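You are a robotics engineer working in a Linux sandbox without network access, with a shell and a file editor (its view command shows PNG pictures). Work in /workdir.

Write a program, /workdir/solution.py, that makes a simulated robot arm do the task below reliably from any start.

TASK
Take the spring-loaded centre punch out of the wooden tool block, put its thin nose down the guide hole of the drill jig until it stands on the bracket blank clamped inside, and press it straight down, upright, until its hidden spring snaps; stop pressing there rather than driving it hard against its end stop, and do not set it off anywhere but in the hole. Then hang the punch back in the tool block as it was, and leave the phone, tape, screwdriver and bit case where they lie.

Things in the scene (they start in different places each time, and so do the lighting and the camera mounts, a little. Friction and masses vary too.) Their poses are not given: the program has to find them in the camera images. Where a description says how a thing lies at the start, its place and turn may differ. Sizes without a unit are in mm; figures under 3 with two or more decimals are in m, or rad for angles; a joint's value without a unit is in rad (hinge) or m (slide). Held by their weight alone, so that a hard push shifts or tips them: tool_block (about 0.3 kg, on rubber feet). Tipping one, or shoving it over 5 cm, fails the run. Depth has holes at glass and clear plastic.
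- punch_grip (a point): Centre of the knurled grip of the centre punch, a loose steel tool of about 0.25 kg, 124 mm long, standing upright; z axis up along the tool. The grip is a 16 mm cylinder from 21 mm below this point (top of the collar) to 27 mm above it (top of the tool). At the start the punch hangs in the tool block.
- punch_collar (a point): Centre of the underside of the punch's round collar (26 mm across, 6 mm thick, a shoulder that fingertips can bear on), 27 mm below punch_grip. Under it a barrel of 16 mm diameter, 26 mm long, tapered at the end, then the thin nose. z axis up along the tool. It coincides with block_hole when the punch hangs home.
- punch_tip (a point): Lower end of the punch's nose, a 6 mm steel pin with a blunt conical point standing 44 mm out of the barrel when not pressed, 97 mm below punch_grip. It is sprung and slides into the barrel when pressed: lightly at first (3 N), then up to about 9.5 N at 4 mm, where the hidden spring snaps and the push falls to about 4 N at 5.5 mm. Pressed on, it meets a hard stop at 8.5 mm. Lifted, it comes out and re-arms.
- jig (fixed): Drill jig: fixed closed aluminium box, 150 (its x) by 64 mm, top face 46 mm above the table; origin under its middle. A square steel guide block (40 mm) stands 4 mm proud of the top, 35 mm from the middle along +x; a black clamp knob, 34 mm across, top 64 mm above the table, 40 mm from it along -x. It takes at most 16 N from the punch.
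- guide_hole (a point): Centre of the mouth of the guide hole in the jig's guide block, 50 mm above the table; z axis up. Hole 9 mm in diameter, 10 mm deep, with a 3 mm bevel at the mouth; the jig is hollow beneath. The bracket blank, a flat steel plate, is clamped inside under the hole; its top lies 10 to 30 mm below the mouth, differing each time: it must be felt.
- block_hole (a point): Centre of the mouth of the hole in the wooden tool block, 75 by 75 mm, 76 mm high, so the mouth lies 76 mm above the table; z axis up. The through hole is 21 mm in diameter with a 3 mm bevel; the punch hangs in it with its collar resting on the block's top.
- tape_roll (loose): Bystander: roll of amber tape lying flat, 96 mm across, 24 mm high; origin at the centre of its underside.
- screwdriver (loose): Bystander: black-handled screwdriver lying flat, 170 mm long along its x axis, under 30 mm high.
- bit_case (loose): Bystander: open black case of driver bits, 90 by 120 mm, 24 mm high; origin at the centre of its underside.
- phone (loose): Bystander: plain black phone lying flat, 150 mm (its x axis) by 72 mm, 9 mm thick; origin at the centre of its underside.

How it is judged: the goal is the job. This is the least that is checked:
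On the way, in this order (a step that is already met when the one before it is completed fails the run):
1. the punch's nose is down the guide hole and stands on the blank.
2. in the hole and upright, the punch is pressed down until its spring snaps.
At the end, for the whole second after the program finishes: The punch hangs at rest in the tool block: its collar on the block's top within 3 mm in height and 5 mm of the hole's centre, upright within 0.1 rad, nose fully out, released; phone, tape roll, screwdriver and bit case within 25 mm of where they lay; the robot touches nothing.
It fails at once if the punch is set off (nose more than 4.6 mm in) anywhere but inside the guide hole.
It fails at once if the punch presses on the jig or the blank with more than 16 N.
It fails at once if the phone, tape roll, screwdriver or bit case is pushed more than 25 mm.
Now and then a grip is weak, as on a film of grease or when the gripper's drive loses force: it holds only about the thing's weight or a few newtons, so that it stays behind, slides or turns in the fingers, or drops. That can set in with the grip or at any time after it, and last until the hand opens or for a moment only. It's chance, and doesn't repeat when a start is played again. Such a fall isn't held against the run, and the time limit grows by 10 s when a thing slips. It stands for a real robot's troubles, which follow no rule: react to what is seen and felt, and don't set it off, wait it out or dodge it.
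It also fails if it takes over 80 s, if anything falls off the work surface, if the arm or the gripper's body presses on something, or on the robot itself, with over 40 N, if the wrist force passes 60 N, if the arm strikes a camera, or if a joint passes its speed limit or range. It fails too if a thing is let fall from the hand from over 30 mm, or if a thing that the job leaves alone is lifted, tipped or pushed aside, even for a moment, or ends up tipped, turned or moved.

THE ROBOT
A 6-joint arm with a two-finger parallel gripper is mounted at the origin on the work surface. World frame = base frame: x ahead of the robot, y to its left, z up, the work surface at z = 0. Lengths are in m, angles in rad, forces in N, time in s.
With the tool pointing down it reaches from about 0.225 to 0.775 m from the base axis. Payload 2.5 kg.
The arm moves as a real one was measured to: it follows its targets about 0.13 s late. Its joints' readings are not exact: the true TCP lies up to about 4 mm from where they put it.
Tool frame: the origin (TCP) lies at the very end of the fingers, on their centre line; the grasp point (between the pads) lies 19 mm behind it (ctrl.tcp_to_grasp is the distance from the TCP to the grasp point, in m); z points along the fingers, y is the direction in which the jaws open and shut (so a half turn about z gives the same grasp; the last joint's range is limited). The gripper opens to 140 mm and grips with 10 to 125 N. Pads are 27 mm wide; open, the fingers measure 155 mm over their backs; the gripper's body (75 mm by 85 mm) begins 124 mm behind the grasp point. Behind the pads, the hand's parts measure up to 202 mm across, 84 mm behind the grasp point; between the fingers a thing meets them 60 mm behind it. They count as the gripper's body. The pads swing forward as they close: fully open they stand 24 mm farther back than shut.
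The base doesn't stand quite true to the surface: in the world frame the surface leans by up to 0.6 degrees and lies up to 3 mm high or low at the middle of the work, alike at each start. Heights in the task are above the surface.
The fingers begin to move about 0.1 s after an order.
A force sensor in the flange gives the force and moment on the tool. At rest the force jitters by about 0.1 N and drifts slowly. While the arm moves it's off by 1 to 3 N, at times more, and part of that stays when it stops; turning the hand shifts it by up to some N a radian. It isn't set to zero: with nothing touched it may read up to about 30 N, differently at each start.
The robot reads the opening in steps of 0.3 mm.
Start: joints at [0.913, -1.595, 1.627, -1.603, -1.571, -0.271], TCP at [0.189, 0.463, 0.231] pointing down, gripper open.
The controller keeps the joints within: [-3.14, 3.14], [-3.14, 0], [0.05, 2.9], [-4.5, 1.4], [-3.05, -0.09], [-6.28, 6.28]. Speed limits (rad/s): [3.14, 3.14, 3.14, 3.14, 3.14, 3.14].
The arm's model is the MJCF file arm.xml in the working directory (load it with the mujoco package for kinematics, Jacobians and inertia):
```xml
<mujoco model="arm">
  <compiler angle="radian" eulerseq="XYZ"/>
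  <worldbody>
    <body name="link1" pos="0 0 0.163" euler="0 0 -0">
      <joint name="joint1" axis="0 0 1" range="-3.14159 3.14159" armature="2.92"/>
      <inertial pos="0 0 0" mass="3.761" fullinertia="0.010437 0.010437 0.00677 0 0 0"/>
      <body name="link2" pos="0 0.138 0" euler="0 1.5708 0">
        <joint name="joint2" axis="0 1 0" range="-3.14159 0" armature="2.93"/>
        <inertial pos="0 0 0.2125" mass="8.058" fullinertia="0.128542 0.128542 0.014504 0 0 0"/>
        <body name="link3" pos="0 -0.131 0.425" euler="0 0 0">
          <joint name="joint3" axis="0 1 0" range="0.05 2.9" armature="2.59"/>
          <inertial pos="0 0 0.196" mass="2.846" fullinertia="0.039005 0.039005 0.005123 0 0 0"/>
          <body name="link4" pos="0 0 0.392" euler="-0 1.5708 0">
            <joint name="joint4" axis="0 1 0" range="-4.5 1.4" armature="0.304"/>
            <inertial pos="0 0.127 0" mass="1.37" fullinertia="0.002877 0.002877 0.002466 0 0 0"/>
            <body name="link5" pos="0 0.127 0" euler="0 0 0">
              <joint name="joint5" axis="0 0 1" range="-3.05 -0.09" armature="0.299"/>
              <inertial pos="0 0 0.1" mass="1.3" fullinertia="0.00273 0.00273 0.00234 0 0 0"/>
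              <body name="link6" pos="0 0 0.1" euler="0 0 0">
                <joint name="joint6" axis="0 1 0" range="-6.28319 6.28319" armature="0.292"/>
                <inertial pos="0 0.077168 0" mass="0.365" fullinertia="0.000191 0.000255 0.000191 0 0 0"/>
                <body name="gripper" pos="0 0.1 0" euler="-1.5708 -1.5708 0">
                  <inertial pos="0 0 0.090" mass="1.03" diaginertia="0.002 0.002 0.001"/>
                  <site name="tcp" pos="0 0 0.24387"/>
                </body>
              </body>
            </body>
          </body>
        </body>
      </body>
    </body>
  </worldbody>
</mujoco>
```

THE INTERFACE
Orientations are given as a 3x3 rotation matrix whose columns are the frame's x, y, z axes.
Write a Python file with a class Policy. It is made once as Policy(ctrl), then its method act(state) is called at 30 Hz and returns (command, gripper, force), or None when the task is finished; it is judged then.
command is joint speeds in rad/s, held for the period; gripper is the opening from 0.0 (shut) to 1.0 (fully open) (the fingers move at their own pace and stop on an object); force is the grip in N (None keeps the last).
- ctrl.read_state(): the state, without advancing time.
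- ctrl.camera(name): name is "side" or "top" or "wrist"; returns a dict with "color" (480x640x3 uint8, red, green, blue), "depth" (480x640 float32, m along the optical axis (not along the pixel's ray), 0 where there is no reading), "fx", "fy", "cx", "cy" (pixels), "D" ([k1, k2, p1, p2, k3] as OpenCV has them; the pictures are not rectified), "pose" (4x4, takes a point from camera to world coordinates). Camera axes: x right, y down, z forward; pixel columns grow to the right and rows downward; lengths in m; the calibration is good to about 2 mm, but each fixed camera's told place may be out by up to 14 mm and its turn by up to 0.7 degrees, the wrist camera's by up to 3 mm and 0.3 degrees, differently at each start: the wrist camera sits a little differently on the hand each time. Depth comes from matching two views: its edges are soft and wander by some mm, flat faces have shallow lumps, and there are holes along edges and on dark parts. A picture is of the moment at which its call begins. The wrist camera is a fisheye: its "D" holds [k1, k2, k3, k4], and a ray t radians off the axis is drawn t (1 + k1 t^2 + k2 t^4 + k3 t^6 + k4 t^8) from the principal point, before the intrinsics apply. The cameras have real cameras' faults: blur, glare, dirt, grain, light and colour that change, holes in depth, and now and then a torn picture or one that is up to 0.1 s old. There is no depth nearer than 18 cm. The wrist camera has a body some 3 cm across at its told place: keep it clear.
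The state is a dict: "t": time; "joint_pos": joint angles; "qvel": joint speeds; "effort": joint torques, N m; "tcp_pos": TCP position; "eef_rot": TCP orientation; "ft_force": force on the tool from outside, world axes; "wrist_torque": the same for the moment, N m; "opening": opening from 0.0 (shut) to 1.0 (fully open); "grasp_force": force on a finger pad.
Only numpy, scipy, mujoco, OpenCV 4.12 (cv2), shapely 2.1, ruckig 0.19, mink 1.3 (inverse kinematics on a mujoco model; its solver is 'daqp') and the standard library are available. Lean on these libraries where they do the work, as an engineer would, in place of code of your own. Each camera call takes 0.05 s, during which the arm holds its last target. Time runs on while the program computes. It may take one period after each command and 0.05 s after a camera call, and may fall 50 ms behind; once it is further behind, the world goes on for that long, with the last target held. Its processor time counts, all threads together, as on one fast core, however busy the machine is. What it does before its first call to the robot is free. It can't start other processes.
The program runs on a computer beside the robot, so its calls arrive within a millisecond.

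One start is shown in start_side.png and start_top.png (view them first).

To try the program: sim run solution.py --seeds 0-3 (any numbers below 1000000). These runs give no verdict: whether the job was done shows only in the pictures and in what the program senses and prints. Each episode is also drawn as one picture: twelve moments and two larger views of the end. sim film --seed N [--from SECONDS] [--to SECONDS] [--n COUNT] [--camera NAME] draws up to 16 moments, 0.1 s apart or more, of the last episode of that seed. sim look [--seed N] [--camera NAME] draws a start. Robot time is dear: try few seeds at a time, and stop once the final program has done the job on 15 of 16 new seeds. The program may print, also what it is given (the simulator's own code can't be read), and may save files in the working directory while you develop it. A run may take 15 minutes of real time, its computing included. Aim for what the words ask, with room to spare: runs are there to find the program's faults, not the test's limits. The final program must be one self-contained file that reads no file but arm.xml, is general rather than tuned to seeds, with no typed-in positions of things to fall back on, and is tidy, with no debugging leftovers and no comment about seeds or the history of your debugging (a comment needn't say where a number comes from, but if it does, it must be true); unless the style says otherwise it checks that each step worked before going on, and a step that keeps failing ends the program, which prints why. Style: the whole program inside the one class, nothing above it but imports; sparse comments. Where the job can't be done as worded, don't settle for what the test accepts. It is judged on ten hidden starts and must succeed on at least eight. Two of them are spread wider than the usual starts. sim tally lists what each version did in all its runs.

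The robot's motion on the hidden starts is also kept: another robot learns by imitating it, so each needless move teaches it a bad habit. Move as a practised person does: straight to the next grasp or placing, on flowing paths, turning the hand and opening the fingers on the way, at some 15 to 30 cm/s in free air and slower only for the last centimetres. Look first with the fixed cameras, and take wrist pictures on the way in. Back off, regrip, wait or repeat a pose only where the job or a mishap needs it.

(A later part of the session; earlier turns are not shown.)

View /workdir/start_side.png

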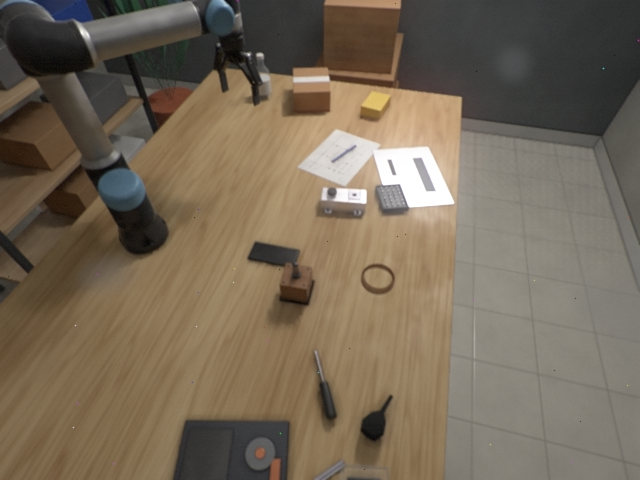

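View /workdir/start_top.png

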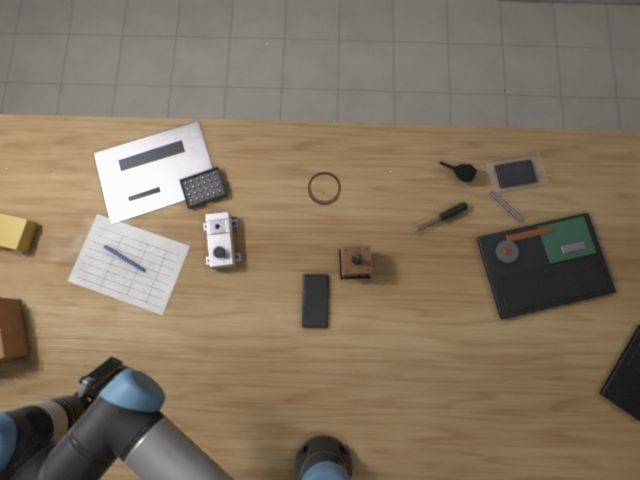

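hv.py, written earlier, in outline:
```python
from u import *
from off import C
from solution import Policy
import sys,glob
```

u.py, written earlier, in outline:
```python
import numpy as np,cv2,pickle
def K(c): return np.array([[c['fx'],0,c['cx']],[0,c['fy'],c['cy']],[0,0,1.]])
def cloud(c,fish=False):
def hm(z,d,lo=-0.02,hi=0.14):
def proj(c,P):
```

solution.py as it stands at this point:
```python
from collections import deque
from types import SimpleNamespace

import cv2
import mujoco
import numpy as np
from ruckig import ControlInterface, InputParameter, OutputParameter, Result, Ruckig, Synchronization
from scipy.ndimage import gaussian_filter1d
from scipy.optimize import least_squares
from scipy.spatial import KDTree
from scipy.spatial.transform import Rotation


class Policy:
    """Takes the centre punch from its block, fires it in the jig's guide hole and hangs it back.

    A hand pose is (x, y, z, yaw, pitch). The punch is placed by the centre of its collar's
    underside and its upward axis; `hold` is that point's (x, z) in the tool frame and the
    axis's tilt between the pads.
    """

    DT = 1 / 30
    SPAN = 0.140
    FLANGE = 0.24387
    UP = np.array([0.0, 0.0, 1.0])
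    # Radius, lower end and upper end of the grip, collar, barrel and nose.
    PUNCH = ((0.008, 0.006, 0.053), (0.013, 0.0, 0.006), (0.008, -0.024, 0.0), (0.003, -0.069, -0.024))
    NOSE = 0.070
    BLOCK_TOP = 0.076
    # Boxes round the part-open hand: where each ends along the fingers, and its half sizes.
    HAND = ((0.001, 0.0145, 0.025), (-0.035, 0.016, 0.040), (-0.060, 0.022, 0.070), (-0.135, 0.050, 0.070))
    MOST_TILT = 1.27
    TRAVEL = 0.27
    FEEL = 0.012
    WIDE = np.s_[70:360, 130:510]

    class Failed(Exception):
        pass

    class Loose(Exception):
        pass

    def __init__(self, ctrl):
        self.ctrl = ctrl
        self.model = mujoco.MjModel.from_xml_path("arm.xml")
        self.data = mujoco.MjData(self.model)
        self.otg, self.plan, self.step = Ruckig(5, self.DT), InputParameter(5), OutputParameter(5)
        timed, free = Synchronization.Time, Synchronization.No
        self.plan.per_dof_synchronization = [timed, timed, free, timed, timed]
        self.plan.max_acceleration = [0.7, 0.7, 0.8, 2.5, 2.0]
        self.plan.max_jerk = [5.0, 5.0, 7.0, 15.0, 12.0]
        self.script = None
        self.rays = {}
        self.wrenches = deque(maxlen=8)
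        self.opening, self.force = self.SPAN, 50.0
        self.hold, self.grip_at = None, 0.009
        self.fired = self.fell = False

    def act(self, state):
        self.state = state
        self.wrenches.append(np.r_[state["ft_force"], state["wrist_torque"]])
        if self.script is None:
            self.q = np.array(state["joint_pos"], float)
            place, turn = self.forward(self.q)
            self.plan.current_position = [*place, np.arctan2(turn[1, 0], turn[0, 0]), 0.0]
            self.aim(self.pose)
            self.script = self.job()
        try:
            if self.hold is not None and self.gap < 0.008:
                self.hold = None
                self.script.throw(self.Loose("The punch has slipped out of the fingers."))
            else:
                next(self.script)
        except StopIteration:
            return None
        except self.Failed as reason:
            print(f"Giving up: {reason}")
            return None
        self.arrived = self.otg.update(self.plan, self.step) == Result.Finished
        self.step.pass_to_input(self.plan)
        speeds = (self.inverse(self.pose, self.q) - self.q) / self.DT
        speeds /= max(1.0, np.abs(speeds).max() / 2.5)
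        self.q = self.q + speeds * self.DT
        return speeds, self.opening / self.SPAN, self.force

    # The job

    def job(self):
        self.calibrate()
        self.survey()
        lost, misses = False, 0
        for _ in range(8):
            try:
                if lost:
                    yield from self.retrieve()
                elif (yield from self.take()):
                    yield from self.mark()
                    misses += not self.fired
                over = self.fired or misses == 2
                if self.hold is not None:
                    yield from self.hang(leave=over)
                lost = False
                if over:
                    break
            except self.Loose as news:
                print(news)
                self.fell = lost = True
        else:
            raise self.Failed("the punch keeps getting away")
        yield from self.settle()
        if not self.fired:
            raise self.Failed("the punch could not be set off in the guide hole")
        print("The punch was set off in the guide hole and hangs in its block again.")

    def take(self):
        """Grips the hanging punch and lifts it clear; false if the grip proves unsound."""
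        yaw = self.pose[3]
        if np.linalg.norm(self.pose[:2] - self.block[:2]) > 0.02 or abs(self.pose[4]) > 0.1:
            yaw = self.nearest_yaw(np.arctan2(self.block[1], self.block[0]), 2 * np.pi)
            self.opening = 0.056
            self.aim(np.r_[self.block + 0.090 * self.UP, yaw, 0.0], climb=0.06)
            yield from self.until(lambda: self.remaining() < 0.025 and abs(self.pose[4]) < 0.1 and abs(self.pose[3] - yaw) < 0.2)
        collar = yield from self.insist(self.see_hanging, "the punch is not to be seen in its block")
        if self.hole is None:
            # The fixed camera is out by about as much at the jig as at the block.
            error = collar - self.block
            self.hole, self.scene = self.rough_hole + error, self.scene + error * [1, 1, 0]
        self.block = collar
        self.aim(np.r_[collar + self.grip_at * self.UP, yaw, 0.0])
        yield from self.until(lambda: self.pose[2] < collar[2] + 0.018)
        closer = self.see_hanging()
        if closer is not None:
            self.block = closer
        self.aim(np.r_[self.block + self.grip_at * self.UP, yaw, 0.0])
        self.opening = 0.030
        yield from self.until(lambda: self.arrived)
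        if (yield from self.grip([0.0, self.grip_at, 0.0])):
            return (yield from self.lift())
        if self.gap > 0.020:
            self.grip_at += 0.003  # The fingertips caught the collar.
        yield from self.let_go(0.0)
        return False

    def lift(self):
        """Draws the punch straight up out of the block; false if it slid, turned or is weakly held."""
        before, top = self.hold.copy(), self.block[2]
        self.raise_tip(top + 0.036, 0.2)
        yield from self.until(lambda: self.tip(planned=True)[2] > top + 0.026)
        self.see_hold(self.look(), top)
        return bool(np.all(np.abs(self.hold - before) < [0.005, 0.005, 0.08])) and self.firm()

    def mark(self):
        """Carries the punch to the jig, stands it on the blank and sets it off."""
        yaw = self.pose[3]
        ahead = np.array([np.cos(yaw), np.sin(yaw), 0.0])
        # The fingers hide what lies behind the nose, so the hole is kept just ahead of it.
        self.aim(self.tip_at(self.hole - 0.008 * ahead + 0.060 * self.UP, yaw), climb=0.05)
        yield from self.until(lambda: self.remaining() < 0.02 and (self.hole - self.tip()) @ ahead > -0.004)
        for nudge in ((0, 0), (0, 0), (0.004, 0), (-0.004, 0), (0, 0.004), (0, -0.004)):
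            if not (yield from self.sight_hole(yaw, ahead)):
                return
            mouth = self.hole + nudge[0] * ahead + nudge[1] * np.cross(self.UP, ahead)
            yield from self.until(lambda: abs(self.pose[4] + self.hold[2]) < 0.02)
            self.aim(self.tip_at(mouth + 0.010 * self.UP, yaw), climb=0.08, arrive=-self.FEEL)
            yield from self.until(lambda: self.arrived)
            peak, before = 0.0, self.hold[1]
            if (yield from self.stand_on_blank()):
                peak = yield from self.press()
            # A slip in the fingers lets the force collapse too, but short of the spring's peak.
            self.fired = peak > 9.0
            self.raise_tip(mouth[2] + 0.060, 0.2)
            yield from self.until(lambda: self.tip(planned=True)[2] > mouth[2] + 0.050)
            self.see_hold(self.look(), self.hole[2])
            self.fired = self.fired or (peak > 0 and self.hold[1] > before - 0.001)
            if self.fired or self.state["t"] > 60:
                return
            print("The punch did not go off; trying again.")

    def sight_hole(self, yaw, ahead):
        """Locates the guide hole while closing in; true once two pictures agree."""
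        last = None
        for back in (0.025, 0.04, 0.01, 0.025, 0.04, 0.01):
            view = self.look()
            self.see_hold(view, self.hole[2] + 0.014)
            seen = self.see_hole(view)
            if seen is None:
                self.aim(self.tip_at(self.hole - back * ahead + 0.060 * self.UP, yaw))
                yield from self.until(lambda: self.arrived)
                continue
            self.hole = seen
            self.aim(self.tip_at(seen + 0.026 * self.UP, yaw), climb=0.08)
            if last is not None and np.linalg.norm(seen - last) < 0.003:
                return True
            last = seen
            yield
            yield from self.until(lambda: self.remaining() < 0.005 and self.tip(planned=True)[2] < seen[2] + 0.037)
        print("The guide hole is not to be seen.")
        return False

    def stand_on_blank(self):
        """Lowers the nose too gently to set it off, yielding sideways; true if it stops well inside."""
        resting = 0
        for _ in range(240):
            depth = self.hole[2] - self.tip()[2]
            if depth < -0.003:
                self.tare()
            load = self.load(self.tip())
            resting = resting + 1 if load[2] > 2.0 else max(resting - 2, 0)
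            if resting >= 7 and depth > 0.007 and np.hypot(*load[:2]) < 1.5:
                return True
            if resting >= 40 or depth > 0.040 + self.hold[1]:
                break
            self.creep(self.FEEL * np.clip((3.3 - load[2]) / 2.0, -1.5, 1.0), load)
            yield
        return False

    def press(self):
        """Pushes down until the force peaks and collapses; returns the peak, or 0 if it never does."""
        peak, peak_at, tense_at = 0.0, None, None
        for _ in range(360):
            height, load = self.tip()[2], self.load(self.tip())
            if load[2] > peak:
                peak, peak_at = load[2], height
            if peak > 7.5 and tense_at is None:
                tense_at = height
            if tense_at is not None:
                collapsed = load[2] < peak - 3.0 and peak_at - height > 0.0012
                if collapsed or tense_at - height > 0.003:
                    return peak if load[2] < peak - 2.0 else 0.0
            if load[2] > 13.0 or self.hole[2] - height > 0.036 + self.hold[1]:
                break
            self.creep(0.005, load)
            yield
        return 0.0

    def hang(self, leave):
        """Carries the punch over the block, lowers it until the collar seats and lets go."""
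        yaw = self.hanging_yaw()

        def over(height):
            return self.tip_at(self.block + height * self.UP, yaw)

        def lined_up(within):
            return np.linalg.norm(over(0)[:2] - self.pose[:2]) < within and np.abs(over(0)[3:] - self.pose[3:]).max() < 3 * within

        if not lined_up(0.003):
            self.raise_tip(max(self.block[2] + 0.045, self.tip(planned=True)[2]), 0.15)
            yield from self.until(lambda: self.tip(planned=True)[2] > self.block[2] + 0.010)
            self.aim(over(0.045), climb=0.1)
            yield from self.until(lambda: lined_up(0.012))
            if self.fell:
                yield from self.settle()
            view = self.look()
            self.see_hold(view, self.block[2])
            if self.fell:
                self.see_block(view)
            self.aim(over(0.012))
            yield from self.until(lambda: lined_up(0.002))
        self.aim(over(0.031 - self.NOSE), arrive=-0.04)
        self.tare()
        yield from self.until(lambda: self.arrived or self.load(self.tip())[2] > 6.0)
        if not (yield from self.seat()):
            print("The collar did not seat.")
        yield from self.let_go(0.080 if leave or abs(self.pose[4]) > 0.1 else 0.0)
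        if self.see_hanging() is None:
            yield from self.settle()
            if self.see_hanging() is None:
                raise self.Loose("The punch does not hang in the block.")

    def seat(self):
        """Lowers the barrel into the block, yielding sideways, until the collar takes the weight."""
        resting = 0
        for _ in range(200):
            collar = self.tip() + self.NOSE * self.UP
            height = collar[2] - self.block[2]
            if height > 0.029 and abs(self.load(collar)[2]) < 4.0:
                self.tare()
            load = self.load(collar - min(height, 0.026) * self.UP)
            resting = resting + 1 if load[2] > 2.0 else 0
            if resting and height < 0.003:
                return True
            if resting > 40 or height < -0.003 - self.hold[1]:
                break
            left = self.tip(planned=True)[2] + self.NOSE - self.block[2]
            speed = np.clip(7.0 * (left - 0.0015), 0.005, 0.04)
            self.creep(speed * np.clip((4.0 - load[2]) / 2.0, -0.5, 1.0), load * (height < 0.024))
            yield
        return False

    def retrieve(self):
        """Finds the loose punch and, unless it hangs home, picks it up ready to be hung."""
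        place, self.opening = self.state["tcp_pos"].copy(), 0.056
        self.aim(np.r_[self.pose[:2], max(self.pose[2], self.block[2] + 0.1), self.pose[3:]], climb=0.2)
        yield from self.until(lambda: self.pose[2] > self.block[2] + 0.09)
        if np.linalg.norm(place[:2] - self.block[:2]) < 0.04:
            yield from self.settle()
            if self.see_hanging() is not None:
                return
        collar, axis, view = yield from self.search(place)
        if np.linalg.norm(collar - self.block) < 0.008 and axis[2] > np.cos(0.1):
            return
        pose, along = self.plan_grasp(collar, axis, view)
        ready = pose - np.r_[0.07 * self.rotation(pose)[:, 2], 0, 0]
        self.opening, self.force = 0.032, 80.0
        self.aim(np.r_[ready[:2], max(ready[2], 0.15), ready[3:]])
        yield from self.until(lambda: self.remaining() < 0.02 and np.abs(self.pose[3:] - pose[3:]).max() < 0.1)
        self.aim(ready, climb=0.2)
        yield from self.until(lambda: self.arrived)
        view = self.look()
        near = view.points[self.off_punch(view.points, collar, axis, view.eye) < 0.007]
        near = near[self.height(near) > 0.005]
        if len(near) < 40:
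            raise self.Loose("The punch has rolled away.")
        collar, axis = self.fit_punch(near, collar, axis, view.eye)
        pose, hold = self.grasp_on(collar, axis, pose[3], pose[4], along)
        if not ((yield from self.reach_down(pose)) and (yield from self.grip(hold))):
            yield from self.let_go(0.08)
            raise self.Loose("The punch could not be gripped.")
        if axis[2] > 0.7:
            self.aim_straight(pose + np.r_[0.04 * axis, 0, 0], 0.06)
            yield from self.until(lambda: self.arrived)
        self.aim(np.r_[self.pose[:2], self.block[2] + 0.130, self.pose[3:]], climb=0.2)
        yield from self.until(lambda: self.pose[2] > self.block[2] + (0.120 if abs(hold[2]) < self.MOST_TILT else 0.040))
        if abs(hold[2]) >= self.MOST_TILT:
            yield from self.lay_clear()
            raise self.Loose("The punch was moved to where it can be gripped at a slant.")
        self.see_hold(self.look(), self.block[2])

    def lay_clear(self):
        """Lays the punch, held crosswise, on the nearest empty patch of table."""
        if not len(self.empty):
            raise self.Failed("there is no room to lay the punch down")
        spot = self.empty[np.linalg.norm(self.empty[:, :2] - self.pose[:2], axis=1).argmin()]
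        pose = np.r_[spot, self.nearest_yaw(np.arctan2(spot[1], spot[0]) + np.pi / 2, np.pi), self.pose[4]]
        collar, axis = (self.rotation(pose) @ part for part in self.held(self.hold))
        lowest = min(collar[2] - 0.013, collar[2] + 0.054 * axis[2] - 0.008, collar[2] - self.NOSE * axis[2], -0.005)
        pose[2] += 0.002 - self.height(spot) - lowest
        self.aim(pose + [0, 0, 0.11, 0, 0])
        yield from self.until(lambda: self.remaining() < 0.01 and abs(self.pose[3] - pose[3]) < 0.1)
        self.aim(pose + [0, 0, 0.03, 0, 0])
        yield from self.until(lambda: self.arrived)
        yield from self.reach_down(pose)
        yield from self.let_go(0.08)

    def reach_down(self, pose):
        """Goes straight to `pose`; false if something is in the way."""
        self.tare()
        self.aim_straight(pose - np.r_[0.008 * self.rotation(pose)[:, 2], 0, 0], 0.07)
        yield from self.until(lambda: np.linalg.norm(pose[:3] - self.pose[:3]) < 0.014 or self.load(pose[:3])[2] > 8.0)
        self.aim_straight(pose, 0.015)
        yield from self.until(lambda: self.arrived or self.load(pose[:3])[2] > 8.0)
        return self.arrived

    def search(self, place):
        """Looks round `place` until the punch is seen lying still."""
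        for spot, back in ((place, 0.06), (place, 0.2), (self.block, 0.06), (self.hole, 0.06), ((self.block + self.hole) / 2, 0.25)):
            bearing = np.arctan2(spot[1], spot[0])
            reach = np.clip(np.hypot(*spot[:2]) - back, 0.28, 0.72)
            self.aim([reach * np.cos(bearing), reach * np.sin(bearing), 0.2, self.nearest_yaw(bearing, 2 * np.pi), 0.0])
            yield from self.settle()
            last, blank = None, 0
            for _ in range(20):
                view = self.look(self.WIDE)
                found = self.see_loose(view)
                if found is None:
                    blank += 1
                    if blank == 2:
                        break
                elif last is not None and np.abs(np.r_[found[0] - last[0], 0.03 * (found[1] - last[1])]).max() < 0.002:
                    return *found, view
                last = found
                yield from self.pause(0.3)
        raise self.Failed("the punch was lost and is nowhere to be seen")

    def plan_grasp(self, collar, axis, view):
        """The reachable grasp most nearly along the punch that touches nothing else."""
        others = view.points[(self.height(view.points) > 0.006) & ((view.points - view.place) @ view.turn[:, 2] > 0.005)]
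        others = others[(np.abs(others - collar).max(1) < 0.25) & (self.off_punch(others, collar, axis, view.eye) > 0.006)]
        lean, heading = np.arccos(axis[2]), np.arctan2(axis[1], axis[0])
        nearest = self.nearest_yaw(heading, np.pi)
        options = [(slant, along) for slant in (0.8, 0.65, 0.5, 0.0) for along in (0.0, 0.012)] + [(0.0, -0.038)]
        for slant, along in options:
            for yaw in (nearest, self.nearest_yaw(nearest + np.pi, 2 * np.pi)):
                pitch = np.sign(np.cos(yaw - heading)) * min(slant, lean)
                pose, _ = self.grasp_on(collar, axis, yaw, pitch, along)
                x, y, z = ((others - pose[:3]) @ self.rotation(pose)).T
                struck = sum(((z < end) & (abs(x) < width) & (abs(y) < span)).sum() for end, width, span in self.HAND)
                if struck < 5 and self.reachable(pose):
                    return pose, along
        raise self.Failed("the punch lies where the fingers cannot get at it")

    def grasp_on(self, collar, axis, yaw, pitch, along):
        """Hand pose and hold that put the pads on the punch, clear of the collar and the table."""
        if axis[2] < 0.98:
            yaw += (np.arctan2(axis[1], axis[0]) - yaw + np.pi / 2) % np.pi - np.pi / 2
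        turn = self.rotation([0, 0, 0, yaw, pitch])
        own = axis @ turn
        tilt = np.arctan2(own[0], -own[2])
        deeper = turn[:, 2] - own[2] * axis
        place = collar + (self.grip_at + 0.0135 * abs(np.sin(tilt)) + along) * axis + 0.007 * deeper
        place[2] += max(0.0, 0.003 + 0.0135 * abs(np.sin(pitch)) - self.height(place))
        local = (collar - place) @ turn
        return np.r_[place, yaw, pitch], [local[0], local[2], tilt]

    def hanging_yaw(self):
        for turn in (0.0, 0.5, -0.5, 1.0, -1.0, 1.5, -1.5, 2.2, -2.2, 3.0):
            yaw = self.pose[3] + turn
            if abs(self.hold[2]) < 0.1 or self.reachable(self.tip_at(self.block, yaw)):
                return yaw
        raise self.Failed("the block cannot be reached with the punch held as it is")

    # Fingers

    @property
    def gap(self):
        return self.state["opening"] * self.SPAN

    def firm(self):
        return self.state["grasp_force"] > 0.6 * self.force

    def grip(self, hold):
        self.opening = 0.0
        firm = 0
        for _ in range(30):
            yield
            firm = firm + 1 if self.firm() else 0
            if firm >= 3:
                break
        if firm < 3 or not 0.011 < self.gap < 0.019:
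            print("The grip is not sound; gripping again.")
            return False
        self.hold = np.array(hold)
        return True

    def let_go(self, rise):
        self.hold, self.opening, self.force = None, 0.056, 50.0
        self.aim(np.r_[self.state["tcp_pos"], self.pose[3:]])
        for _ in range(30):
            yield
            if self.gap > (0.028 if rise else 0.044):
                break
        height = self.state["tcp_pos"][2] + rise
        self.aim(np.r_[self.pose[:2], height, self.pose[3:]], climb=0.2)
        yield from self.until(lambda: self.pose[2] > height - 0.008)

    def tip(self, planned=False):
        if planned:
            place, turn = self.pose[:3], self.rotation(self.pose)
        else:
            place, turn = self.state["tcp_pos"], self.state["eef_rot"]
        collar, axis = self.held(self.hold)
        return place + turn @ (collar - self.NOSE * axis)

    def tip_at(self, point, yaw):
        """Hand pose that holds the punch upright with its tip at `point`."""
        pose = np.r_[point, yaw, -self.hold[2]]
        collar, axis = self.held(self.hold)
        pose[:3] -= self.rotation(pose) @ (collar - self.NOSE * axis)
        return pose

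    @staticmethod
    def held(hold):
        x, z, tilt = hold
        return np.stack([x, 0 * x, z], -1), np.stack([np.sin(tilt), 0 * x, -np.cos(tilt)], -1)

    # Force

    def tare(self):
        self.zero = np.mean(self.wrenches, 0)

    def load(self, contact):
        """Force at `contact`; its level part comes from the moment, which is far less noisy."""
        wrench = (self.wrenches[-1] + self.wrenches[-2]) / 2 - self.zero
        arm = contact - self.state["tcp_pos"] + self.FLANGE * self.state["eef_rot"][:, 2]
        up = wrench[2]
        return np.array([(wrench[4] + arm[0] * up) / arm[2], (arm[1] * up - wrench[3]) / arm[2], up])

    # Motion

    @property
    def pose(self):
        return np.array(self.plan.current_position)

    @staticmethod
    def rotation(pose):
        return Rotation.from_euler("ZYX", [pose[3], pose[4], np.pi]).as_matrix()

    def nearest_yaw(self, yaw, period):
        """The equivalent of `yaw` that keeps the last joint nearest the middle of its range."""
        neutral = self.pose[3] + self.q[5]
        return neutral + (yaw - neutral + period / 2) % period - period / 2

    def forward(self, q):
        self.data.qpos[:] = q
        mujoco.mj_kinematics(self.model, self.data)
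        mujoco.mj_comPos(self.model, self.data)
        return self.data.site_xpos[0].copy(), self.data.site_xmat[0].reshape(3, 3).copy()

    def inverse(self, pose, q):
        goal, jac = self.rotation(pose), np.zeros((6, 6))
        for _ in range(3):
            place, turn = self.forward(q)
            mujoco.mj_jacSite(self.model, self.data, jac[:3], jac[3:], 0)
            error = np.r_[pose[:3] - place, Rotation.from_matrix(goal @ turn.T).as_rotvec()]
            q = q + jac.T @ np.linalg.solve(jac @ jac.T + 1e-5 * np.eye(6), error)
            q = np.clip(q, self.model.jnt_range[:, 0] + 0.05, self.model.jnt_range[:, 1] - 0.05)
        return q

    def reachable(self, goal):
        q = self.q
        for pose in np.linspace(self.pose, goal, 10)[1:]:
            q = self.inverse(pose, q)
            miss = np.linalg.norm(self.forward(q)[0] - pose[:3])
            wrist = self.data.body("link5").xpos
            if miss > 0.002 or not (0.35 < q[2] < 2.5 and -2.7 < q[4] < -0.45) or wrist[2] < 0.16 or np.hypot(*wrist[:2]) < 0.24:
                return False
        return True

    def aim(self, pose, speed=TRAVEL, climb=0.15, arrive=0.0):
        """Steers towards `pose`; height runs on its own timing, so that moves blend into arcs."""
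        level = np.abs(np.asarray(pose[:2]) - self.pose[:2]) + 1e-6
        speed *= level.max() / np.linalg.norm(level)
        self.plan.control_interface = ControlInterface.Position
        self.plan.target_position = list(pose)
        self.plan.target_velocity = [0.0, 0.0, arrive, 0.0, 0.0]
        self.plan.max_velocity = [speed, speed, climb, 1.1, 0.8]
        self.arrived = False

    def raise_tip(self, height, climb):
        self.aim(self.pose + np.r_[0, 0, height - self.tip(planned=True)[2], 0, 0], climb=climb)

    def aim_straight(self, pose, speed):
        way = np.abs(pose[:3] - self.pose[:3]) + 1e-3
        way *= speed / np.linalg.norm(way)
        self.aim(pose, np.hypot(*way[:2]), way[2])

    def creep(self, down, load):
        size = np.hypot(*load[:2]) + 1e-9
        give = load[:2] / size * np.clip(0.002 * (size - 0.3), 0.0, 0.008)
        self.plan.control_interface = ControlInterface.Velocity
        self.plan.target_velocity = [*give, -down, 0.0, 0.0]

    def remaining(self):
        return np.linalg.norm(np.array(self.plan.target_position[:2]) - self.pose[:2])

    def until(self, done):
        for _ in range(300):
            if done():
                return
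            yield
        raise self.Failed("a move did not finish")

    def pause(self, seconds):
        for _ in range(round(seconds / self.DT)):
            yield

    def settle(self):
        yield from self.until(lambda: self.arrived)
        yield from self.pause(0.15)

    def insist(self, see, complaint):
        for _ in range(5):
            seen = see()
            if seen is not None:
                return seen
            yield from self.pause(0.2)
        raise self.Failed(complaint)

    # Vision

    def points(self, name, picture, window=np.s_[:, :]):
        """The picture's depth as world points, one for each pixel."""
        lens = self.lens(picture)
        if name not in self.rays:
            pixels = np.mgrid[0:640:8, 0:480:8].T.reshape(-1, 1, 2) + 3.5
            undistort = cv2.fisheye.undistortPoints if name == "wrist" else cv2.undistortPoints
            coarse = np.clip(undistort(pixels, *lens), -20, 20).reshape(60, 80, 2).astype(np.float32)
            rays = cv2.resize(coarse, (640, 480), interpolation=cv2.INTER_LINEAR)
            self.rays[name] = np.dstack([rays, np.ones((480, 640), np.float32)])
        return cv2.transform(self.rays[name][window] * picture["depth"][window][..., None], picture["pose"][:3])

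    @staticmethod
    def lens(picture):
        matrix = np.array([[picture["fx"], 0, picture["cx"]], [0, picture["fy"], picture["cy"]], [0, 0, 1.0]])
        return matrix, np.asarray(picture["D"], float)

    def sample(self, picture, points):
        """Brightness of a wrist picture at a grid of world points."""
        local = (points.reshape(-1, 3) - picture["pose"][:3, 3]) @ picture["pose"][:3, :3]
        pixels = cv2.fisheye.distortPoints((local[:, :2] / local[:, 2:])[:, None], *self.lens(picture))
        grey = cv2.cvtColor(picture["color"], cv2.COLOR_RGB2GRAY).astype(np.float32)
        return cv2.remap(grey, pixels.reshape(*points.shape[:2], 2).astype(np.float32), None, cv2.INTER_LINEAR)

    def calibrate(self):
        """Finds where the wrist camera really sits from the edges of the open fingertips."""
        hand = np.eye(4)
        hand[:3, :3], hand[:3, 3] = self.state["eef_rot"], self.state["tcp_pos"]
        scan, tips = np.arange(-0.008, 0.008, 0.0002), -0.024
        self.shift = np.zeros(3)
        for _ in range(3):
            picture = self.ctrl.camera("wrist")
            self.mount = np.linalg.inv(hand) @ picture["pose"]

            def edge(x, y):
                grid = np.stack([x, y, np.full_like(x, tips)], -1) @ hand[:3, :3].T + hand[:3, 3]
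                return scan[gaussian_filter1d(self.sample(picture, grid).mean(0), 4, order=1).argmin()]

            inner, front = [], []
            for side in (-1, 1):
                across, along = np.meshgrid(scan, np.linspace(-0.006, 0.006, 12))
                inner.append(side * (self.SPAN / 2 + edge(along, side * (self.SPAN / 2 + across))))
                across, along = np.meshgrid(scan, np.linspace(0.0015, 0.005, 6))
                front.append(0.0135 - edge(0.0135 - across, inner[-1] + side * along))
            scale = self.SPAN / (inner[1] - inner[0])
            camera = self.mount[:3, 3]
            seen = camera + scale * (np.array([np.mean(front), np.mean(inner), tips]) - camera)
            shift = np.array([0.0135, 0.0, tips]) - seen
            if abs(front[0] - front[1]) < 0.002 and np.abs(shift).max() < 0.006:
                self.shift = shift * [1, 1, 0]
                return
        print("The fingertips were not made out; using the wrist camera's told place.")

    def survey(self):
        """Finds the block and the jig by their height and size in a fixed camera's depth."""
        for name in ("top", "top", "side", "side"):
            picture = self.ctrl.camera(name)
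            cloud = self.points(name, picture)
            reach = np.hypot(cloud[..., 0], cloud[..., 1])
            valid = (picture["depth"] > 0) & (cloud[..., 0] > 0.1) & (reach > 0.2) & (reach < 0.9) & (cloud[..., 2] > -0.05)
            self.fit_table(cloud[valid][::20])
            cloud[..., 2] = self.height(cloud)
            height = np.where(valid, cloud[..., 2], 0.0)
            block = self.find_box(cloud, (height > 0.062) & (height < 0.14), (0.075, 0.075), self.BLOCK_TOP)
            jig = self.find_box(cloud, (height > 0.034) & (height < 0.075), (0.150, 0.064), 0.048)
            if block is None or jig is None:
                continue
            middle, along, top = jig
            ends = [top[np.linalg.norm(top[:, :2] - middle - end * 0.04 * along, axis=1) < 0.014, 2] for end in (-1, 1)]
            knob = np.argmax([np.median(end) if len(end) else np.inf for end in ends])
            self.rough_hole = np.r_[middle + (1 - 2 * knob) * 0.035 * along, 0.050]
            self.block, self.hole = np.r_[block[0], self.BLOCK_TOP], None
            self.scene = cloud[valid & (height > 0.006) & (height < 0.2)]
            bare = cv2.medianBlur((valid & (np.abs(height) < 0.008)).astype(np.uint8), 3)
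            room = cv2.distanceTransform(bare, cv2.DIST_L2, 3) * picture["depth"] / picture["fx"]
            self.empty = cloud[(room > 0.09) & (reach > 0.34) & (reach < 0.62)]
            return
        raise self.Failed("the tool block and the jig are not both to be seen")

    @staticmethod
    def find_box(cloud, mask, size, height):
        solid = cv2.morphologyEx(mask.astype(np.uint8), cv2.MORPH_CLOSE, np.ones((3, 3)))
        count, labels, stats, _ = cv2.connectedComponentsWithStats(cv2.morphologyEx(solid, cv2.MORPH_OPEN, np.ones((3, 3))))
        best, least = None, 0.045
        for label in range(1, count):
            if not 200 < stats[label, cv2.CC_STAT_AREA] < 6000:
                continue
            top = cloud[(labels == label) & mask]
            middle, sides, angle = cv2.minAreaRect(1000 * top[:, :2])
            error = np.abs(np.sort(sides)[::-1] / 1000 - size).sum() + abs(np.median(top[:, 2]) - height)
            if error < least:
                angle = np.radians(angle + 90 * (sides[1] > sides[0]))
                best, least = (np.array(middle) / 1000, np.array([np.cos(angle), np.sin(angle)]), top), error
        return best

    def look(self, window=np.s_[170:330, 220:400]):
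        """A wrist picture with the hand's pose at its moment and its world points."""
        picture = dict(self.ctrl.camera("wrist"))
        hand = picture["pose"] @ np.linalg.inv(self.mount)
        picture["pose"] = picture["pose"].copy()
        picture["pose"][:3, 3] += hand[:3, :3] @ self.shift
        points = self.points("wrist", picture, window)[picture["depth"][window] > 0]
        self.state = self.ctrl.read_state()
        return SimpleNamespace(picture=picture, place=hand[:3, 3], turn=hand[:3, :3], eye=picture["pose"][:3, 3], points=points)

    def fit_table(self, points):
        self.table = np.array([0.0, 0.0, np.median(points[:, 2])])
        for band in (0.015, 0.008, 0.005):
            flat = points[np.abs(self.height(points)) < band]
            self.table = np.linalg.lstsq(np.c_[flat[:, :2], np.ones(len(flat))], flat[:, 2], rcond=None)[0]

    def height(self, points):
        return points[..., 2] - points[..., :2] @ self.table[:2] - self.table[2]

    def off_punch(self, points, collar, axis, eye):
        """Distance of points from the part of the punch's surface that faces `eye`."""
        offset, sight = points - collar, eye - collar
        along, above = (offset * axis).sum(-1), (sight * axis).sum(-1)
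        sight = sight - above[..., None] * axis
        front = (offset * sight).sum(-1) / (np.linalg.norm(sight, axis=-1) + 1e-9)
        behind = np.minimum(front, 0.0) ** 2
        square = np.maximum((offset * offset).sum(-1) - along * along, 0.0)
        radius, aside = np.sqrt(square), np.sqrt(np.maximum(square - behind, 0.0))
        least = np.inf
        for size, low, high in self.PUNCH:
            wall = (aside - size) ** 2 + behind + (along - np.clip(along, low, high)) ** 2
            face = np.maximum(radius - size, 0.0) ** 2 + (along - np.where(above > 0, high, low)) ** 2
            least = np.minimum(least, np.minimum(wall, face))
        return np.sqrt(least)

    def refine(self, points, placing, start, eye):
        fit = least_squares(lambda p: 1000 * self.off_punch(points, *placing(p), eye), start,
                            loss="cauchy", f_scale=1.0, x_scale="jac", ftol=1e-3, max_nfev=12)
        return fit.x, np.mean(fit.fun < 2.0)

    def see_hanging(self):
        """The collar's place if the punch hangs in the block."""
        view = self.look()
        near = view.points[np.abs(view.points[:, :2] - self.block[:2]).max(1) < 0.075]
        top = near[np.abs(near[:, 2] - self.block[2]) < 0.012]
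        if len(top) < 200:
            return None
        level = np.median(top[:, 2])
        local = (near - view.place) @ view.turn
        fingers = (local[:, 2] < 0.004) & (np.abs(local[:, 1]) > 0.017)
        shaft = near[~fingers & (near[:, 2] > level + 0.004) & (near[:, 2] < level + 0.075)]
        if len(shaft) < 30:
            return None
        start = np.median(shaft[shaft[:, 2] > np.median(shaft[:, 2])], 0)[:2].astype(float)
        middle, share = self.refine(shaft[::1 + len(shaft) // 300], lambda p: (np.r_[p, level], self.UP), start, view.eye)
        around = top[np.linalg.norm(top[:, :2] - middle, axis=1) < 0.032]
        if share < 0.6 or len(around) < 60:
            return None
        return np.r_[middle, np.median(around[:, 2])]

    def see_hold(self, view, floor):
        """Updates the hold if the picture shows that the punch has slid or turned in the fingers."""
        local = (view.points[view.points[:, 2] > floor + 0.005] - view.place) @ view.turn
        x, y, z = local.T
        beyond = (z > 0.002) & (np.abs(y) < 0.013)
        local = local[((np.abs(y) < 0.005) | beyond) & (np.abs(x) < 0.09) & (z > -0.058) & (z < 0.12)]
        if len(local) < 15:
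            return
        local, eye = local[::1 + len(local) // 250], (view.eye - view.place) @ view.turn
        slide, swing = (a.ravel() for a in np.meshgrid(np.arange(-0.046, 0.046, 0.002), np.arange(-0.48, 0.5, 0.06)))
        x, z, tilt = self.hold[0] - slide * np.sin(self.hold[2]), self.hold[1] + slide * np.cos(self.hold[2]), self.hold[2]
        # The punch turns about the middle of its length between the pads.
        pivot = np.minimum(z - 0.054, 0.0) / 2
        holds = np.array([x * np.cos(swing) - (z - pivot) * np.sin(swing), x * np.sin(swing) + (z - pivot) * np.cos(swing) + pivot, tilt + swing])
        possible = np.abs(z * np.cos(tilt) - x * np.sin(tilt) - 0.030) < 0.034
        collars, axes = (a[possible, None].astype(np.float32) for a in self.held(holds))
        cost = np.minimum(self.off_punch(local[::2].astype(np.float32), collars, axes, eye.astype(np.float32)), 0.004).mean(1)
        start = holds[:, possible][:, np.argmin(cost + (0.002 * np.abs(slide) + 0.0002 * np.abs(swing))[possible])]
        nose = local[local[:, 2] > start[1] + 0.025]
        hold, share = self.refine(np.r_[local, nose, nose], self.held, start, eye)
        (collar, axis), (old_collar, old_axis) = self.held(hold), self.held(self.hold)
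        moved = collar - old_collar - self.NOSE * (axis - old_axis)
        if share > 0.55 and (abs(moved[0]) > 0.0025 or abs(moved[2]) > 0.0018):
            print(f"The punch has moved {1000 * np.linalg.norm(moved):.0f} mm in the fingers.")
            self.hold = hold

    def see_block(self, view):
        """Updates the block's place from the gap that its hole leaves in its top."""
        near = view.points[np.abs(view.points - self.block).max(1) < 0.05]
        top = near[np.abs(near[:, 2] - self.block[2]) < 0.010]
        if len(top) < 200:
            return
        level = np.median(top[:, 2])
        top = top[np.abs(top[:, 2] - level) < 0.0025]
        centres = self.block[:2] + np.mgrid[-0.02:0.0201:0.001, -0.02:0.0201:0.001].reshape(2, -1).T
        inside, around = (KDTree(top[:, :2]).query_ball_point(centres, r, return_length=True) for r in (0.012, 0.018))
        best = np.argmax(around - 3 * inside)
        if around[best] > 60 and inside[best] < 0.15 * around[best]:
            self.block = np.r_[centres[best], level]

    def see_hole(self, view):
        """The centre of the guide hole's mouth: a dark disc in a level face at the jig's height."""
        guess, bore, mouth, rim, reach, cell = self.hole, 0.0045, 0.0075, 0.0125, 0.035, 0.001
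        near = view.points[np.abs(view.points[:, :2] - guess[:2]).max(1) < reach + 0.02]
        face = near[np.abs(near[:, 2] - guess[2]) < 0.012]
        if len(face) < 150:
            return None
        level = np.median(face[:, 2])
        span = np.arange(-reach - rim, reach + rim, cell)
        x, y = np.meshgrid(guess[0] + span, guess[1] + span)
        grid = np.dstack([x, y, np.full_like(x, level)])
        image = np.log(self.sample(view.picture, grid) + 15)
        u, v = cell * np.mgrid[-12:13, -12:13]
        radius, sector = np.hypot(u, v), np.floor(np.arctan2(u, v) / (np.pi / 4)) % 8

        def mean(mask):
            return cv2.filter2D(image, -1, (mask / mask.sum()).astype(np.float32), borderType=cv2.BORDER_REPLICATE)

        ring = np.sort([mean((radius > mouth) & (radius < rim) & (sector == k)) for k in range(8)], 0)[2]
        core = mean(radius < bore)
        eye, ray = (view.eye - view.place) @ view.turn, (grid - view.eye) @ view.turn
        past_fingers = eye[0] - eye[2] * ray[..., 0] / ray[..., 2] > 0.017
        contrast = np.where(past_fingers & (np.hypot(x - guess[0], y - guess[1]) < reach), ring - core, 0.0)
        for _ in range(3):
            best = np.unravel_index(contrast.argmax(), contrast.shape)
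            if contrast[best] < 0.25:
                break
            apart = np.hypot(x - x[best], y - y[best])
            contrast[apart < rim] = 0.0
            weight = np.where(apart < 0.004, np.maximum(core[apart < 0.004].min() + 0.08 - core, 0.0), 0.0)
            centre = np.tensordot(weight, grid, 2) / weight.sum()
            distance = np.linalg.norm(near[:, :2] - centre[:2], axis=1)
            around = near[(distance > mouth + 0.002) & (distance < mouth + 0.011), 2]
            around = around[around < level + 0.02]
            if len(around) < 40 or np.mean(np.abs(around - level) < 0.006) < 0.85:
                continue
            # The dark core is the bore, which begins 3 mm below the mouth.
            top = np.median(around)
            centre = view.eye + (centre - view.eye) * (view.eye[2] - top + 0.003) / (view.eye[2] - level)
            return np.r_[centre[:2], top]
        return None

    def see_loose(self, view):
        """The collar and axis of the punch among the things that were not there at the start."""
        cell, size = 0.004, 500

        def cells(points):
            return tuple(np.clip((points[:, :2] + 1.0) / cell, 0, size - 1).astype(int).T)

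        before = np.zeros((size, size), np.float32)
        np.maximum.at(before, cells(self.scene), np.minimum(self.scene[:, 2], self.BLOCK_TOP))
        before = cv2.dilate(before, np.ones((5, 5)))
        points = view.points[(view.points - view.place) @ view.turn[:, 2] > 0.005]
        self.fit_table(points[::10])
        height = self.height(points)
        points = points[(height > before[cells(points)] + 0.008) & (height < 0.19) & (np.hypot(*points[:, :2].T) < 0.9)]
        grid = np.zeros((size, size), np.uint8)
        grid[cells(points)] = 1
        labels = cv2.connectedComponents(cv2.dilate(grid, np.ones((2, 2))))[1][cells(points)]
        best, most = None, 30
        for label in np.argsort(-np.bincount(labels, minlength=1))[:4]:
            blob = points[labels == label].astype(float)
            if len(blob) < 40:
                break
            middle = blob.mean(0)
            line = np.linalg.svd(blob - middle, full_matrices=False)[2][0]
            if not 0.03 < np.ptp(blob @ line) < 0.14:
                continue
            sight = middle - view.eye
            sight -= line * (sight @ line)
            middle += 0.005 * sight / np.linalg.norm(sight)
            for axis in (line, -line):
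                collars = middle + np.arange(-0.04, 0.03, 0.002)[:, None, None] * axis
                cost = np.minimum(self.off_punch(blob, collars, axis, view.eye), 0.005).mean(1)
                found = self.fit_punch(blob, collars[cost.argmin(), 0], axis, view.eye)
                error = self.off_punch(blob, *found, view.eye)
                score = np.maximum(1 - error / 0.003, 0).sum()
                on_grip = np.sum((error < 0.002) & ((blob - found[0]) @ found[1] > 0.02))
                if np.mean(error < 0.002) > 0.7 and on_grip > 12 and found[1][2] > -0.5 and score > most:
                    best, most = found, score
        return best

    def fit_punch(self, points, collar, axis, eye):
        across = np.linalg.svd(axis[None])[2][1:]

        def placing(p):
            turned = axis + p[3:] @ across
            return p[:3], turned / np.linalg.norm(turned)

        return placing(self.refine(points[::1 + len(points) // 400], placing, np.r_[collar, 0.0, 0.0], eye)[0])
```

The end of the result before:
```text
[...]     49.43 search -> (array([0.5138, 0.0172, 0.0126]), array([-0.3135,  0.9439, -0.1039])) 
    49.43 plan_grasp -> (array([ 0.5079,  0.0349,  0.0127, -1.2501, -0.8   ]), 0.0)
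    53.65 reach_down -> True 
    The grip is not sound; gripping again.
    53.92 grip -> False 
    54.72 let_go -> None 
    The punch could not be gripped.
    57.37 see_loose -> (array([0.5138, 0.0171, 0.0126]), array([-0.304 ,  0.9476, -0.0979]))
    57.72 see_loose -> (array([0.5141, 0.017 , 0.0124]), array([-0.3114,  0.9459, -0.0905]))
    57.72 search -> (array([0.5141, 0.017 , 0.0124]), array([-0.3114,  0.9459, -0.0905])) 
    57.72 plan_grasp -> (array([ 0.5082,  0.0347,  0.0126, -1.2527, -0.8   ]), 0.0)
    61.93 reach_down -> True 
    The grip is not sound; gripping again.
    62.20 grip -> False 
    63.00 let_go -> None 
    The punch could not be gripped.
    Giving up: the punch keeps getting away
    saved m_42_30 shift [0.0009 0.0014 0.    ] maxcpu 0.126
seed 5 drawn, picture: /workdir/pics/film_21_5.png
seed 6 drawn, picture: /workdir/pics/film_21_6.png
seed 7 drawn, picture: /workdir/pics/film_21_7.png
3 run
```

```bash
cd /workdir; python - <<'E'
from hv import *
for f in ('d/m_42_30.pkl','d/m_66_-25.pkl'):
    D,c,p=load(f); i=[j for j,l in enumerate(D['log']) if l['phase']=='grip' and l['st']['t']>8][0]
    print([(round(l['st']['opening']*140,1),round(l['st']['grasp_force'])) for l in D['log'][i:i+12]])
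D,c,p=load('d/m_46_8.pkl'); c.p={'wrist':D['pics'][-1]['p']}; v=p.look(p.WIDE); col,ax=p.see_loose(v); p.q=D['log'][-1]['st']['joint_pos']; p.plan.current_position=list(D['log'][-1]['pose'])
o=v.points[(p.height(v.points)>.006)&((v.points-v.place)@v.turn[:,2]>.005)]; o=o[(abs(o-col).max(1)<.25)&(p.off_punch(o,col,ax,v.eye)>.006)]
h=np.arctan2(ax[1],ax[0])
for sl,al in((.8,0),(.5,0),(0,0),(0,.012),(0,-.038)):
  for yaw in (p.nearest_yaw(h,np.pi),):
    pose,_=p.grasp_on(col,ax,yaw,np.sign(np.cos(yaw-h))*sl,al); L=(o-pose[:3])@p.rotation(pose); x,y,z=L.T
    K_=[((z<e)&(abs(x)<w)&(abs(y)<s)) for e,w,s in p.HAND]; print(sl,al,[k.sum() for k in K_],p.reachable(pose),pose); 
    if sl==0 and al==0: print(L[K_[0]|K_[1]]*1e3)
E
```

```text
[(32.0, 0), (32.0, 0), (32.0, 0), (32.0, 0), (26.1, 0), (17.8, 0), (10.9, 58), (9.6, 79), (9.6, 79), (9.6, 79), (9.6, 79), (9.6, 79)]
[(32.0, 0), (32.0, 0), (32.0, 0), (32.0, 0), (26.1, 0), (17.8, 1), (10.9, 57), (9.6, 79), (9.6, 79), (9.6, 79), (9.6, 79), (9.6, 79)]
0.8 0 [np.int64(314), np.int64(492), np.int64(467), np.int64(2)] True [ 0.4583  0.0235  0.0108 -1.0712 -0.8   ]
0.5 0 [np.int64(143), np.int64(259), np.int64(8), np.int64(12)] True [ 0.4574  0.0251  0.0076 -1.0712 -0.5   ]
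0 0 [np.int64(39), np.int64(54), np.int64(6), np.int64(10)] True [ 0.4571  0.0256  0.0025 -1.0712 -0.    ]
[[   1.1604  -39.8233  -37.2436]
 [  -2.267   -39.3145  -44.4803]
 [  -0.7953  -38.6174  -42.9978]
 [  -6.3523  -39.4086  -43.1   ]
 [  -4.9146  -38.7279  -41.3407]
 [  -3.3044  -37.9171  -41.4326]
 [  -1.8791  -37.2527  -39.2481]
 [ -10.5132  -39.5267  -41.3095]
 [  -8.8963  -38.7128  -41.449 ]
 [  -7.2624  -37.8869  -41.7786]
 [  -5.7266  -37.1294  -41.0632]
 [  -4.2065  -36.3842  -40.0996]
 [  -2.7288  -35.6715  -38.5261]
 [ -14.3639  -39.4283  -42.6421]
 [ -12.8065  -38.6475  -42.2192]
 [ -11.1702  -37.8227  -42.5639]
 [  -9.5285  -36.9942  -42.9892]
 [  -8.0016  -36.2379  -42.2766]
 [  -6.5898  -35.5564  -40.2674]
 [  -5.0671  -34.8054  -39.311 ]
 [ -15.1214  -37.7903  -42.9226]
 [ -13.7217  -37.0979  -41.1094]
 [ -11.8881  -36.1632  -43.2213]
 [ -10.3948  -35.423   -42.2323]
 [  -8.7936  -34.621   -42.2402]
 [  -7.1407  -33.7889  -42.7893]
 [  -5.8203  -33.1511  -39.7492]
 [ -15.7848  -36.119   -43.9668]
 [ -14.346   -35.3973  -42.5598]
 [ -12.7458  -34.5965  -42.5657]
 [ -11.1284  -33.7868  -42.7327]
 [  -9.6771  -33.0642  -41.2825]
 [  -7.9359  -32.1895  -42.6757]
 [  -6.8232  -31.6458  -37.467 ]
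 [ -15.2442  -33.855   -41.591 ]
 [ -13.6224  -33.0446  -41.7446]
 [ -11.9994  -32.2338  -41.9205]
 [ -10.1989  -31.3387  -43.8187]
 [  -8.9266  -30.694   -40.5799]
 [   3.1787  -24.6032   -2.7916]
 [ -14.4726  -31.4693  -41.1974]
 [ -12.713   -30.6013  -42.5811]
 [ -11.1065  -29.7994  -42.6295]
 [  -9.6926  -29.0786  -40.7912]
 [  -1.1925  -24.5729   -2.9228]
 [   0.5365  -23.7168   -2.4571]
 [   2.2937  -22.8495   -2.3712]
 [   5.7913  -21.1209   -1.8546]
 [ -15.2067  -29.8399  -41.6785]
 [ -13.5994  -29.038   -41.6914]
 [ -12.0446  -28.256   -41.2189]
 [ -10.7717  -27.5785  -37.9938]
 [  -5.403   -24.4831   -5.0208]
 [  -3.6173  -23.6083   -5.4431]
 [  -0.1571  -21.8954   -4.8513]
 [   1.4042  -21.0892   -1.935 ]
 [ -14.2557  -27.3845  -42.859 ]
 [ -12.5418  -26.5486  -43.8765]
 [  -6.2872  -22.7282   -4.7367]
 [  -4.5445  -21.8672   -4.5901]
 [  -2.6679  -20.9712   -6.1791]
 [  -1.1955  -20.1777   -2.3512]
 [ -15.1797  -25.8179  -41.6994]
 [ -13.8117  -25.0861  -39.5663]
 [ -13.6969  -24.7012  -25.6638]
 [ -13.9627  -24.3926   -6.9588]
 [ -12.6335  -23.6297   -2.6822]
 [ -10.4433  -22.6419   -7.0597]
 [  -8.958   -21.8387   -4.1538]
 [  -7.0422  -20.9376   -5.9727]
 [  -5.4406  -20.1077   -4.1755]
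 [  -3.6081  -19.2276   -5.1273]
 [  -2.0316  -18.3965   -2.7393]
 [ -15.9531  -24.1984  -41.8636]
 [ -14.9869  -23.5559  -36.2542]
 [ -13.4135  -21.831    -3.5761]
 [ -11.6045  -20.9423   -3.9753]
 [  -9.6055  -20.0253   -6.4986]
 [  -7.8675  -19.1668   -6.3785]
 [  -6.0899  -18.3018   -6.7138]
 [  -4.4381  -17.4554   -5.5203]
 [  -2.8685  -16.6153   -3.1174]
 [ -10.8779  -18.3167   -2.1984]
 [  -8.9964  -17.4336   -3.4489]
 [  -7.302   -16.5742   -2.6655]
 [  -5.5108  -15.7039   -2.9736]
 [  -3.7586  -14.8372   -2.8174]
 [  -1.9729  -13.9685   -3.0937]
 [ -11.6743  -16.5353   -2.9519]
 [  -6.4661  -13.9359   -1.9106]
 [  -4.6812  -13.0662   -2.0987]
 [ -14.2263  -15.6421   -3.7735]
 [  15.4793   39.611  -191.2584]]
0 0.012 [np.int64(85), np.int64(148), np.int64(0), np.int64(16)] True [ 0.4514  0.036   0.0011 -1.0712 -0.    ]
0 -0.038 [np.int64(60), np.int64(0), np.int64(5), np.int64(6)] True [ 0.4752 -0.0074  0.008  -1.0712 -0.    ]
```

```bash
cd /workdir; python - <<'E'
from u import *
log,pics=pickle.load(open('d/e_591_194.pkl','rb'))
for t,st,c in pics:
    if t in('above','up'):
        W=(cloud(c,True)-st['tcp_pos'])@st['eef_rot']; W=W[(c['depth']>0)&(W[...,2]<.003)&(abs(W[...,0])<.02)&(abs(W[...,1])<.12)]
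        print(t,st['opening']*70,[(int(z*1e3),round(float(np.percentile(abs(W[k,1]),98))*1e3,1)) for z in np.arange(0,-.1,-.006) for k in [(W[:,2]<z)&(W[:,2]>z-.006)] if k.sum()>3])
E
python - <<'E'
s=open('/workdir/solution.py').read()
def rep(a,b,n=1):
    global s
    assert s.count(a)==n,(a,s.count(a))
    s=s.replace(a,b)
rep("self.gap < 0.008:","self.gap < 0.005:")
rep("not 0.011 < self.gap < 0.019","not 0.007 < self.gap < 0.019")
rep("0.032, 80.0","0.032, 70.0")
rep("+ 0.007 * deeper","+ (0.007 if pitch else 0.0035) * deeper")
rep('''        others = view.points[(self.height(view.points) > 0.006) & ((view.points - view.place) @ view.turn[:, 2] > 0.005)]
''','''        others = view.points[np.abs(self.height(view.points) - 0.05) < 0.044]
''')
rep("if struck < 5 and","if struck < 8 and")
open('/workdir/solution.py','w').write(s)
E
```

```text
above 31.514999999999997 [(0, 38.2), (-6, 37.9), (-12, 41.9), (-18, 37.8), (-24, 39.2), (-30, 39.1), (-36, 40.2), (-42, 43.1), (-48, 44.3)]
above 31.514999999999997 [(0, 45.7), (-6, 40.5), (-12, 36.7), (-18, 36.9), (-24, 38.2), (-30, 37.7), (-36, 38.0), (-42, 43.4), (-48, 43.2)]
up 7.094999999999999 [(0, 15.7), (-6, 17.5), (-12, 13.5), (-18, 13.6), (-24, 18.7), (-30, 14.6), (-36, 19.9), (-42, 19.2), (-48, 19.2)]
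```

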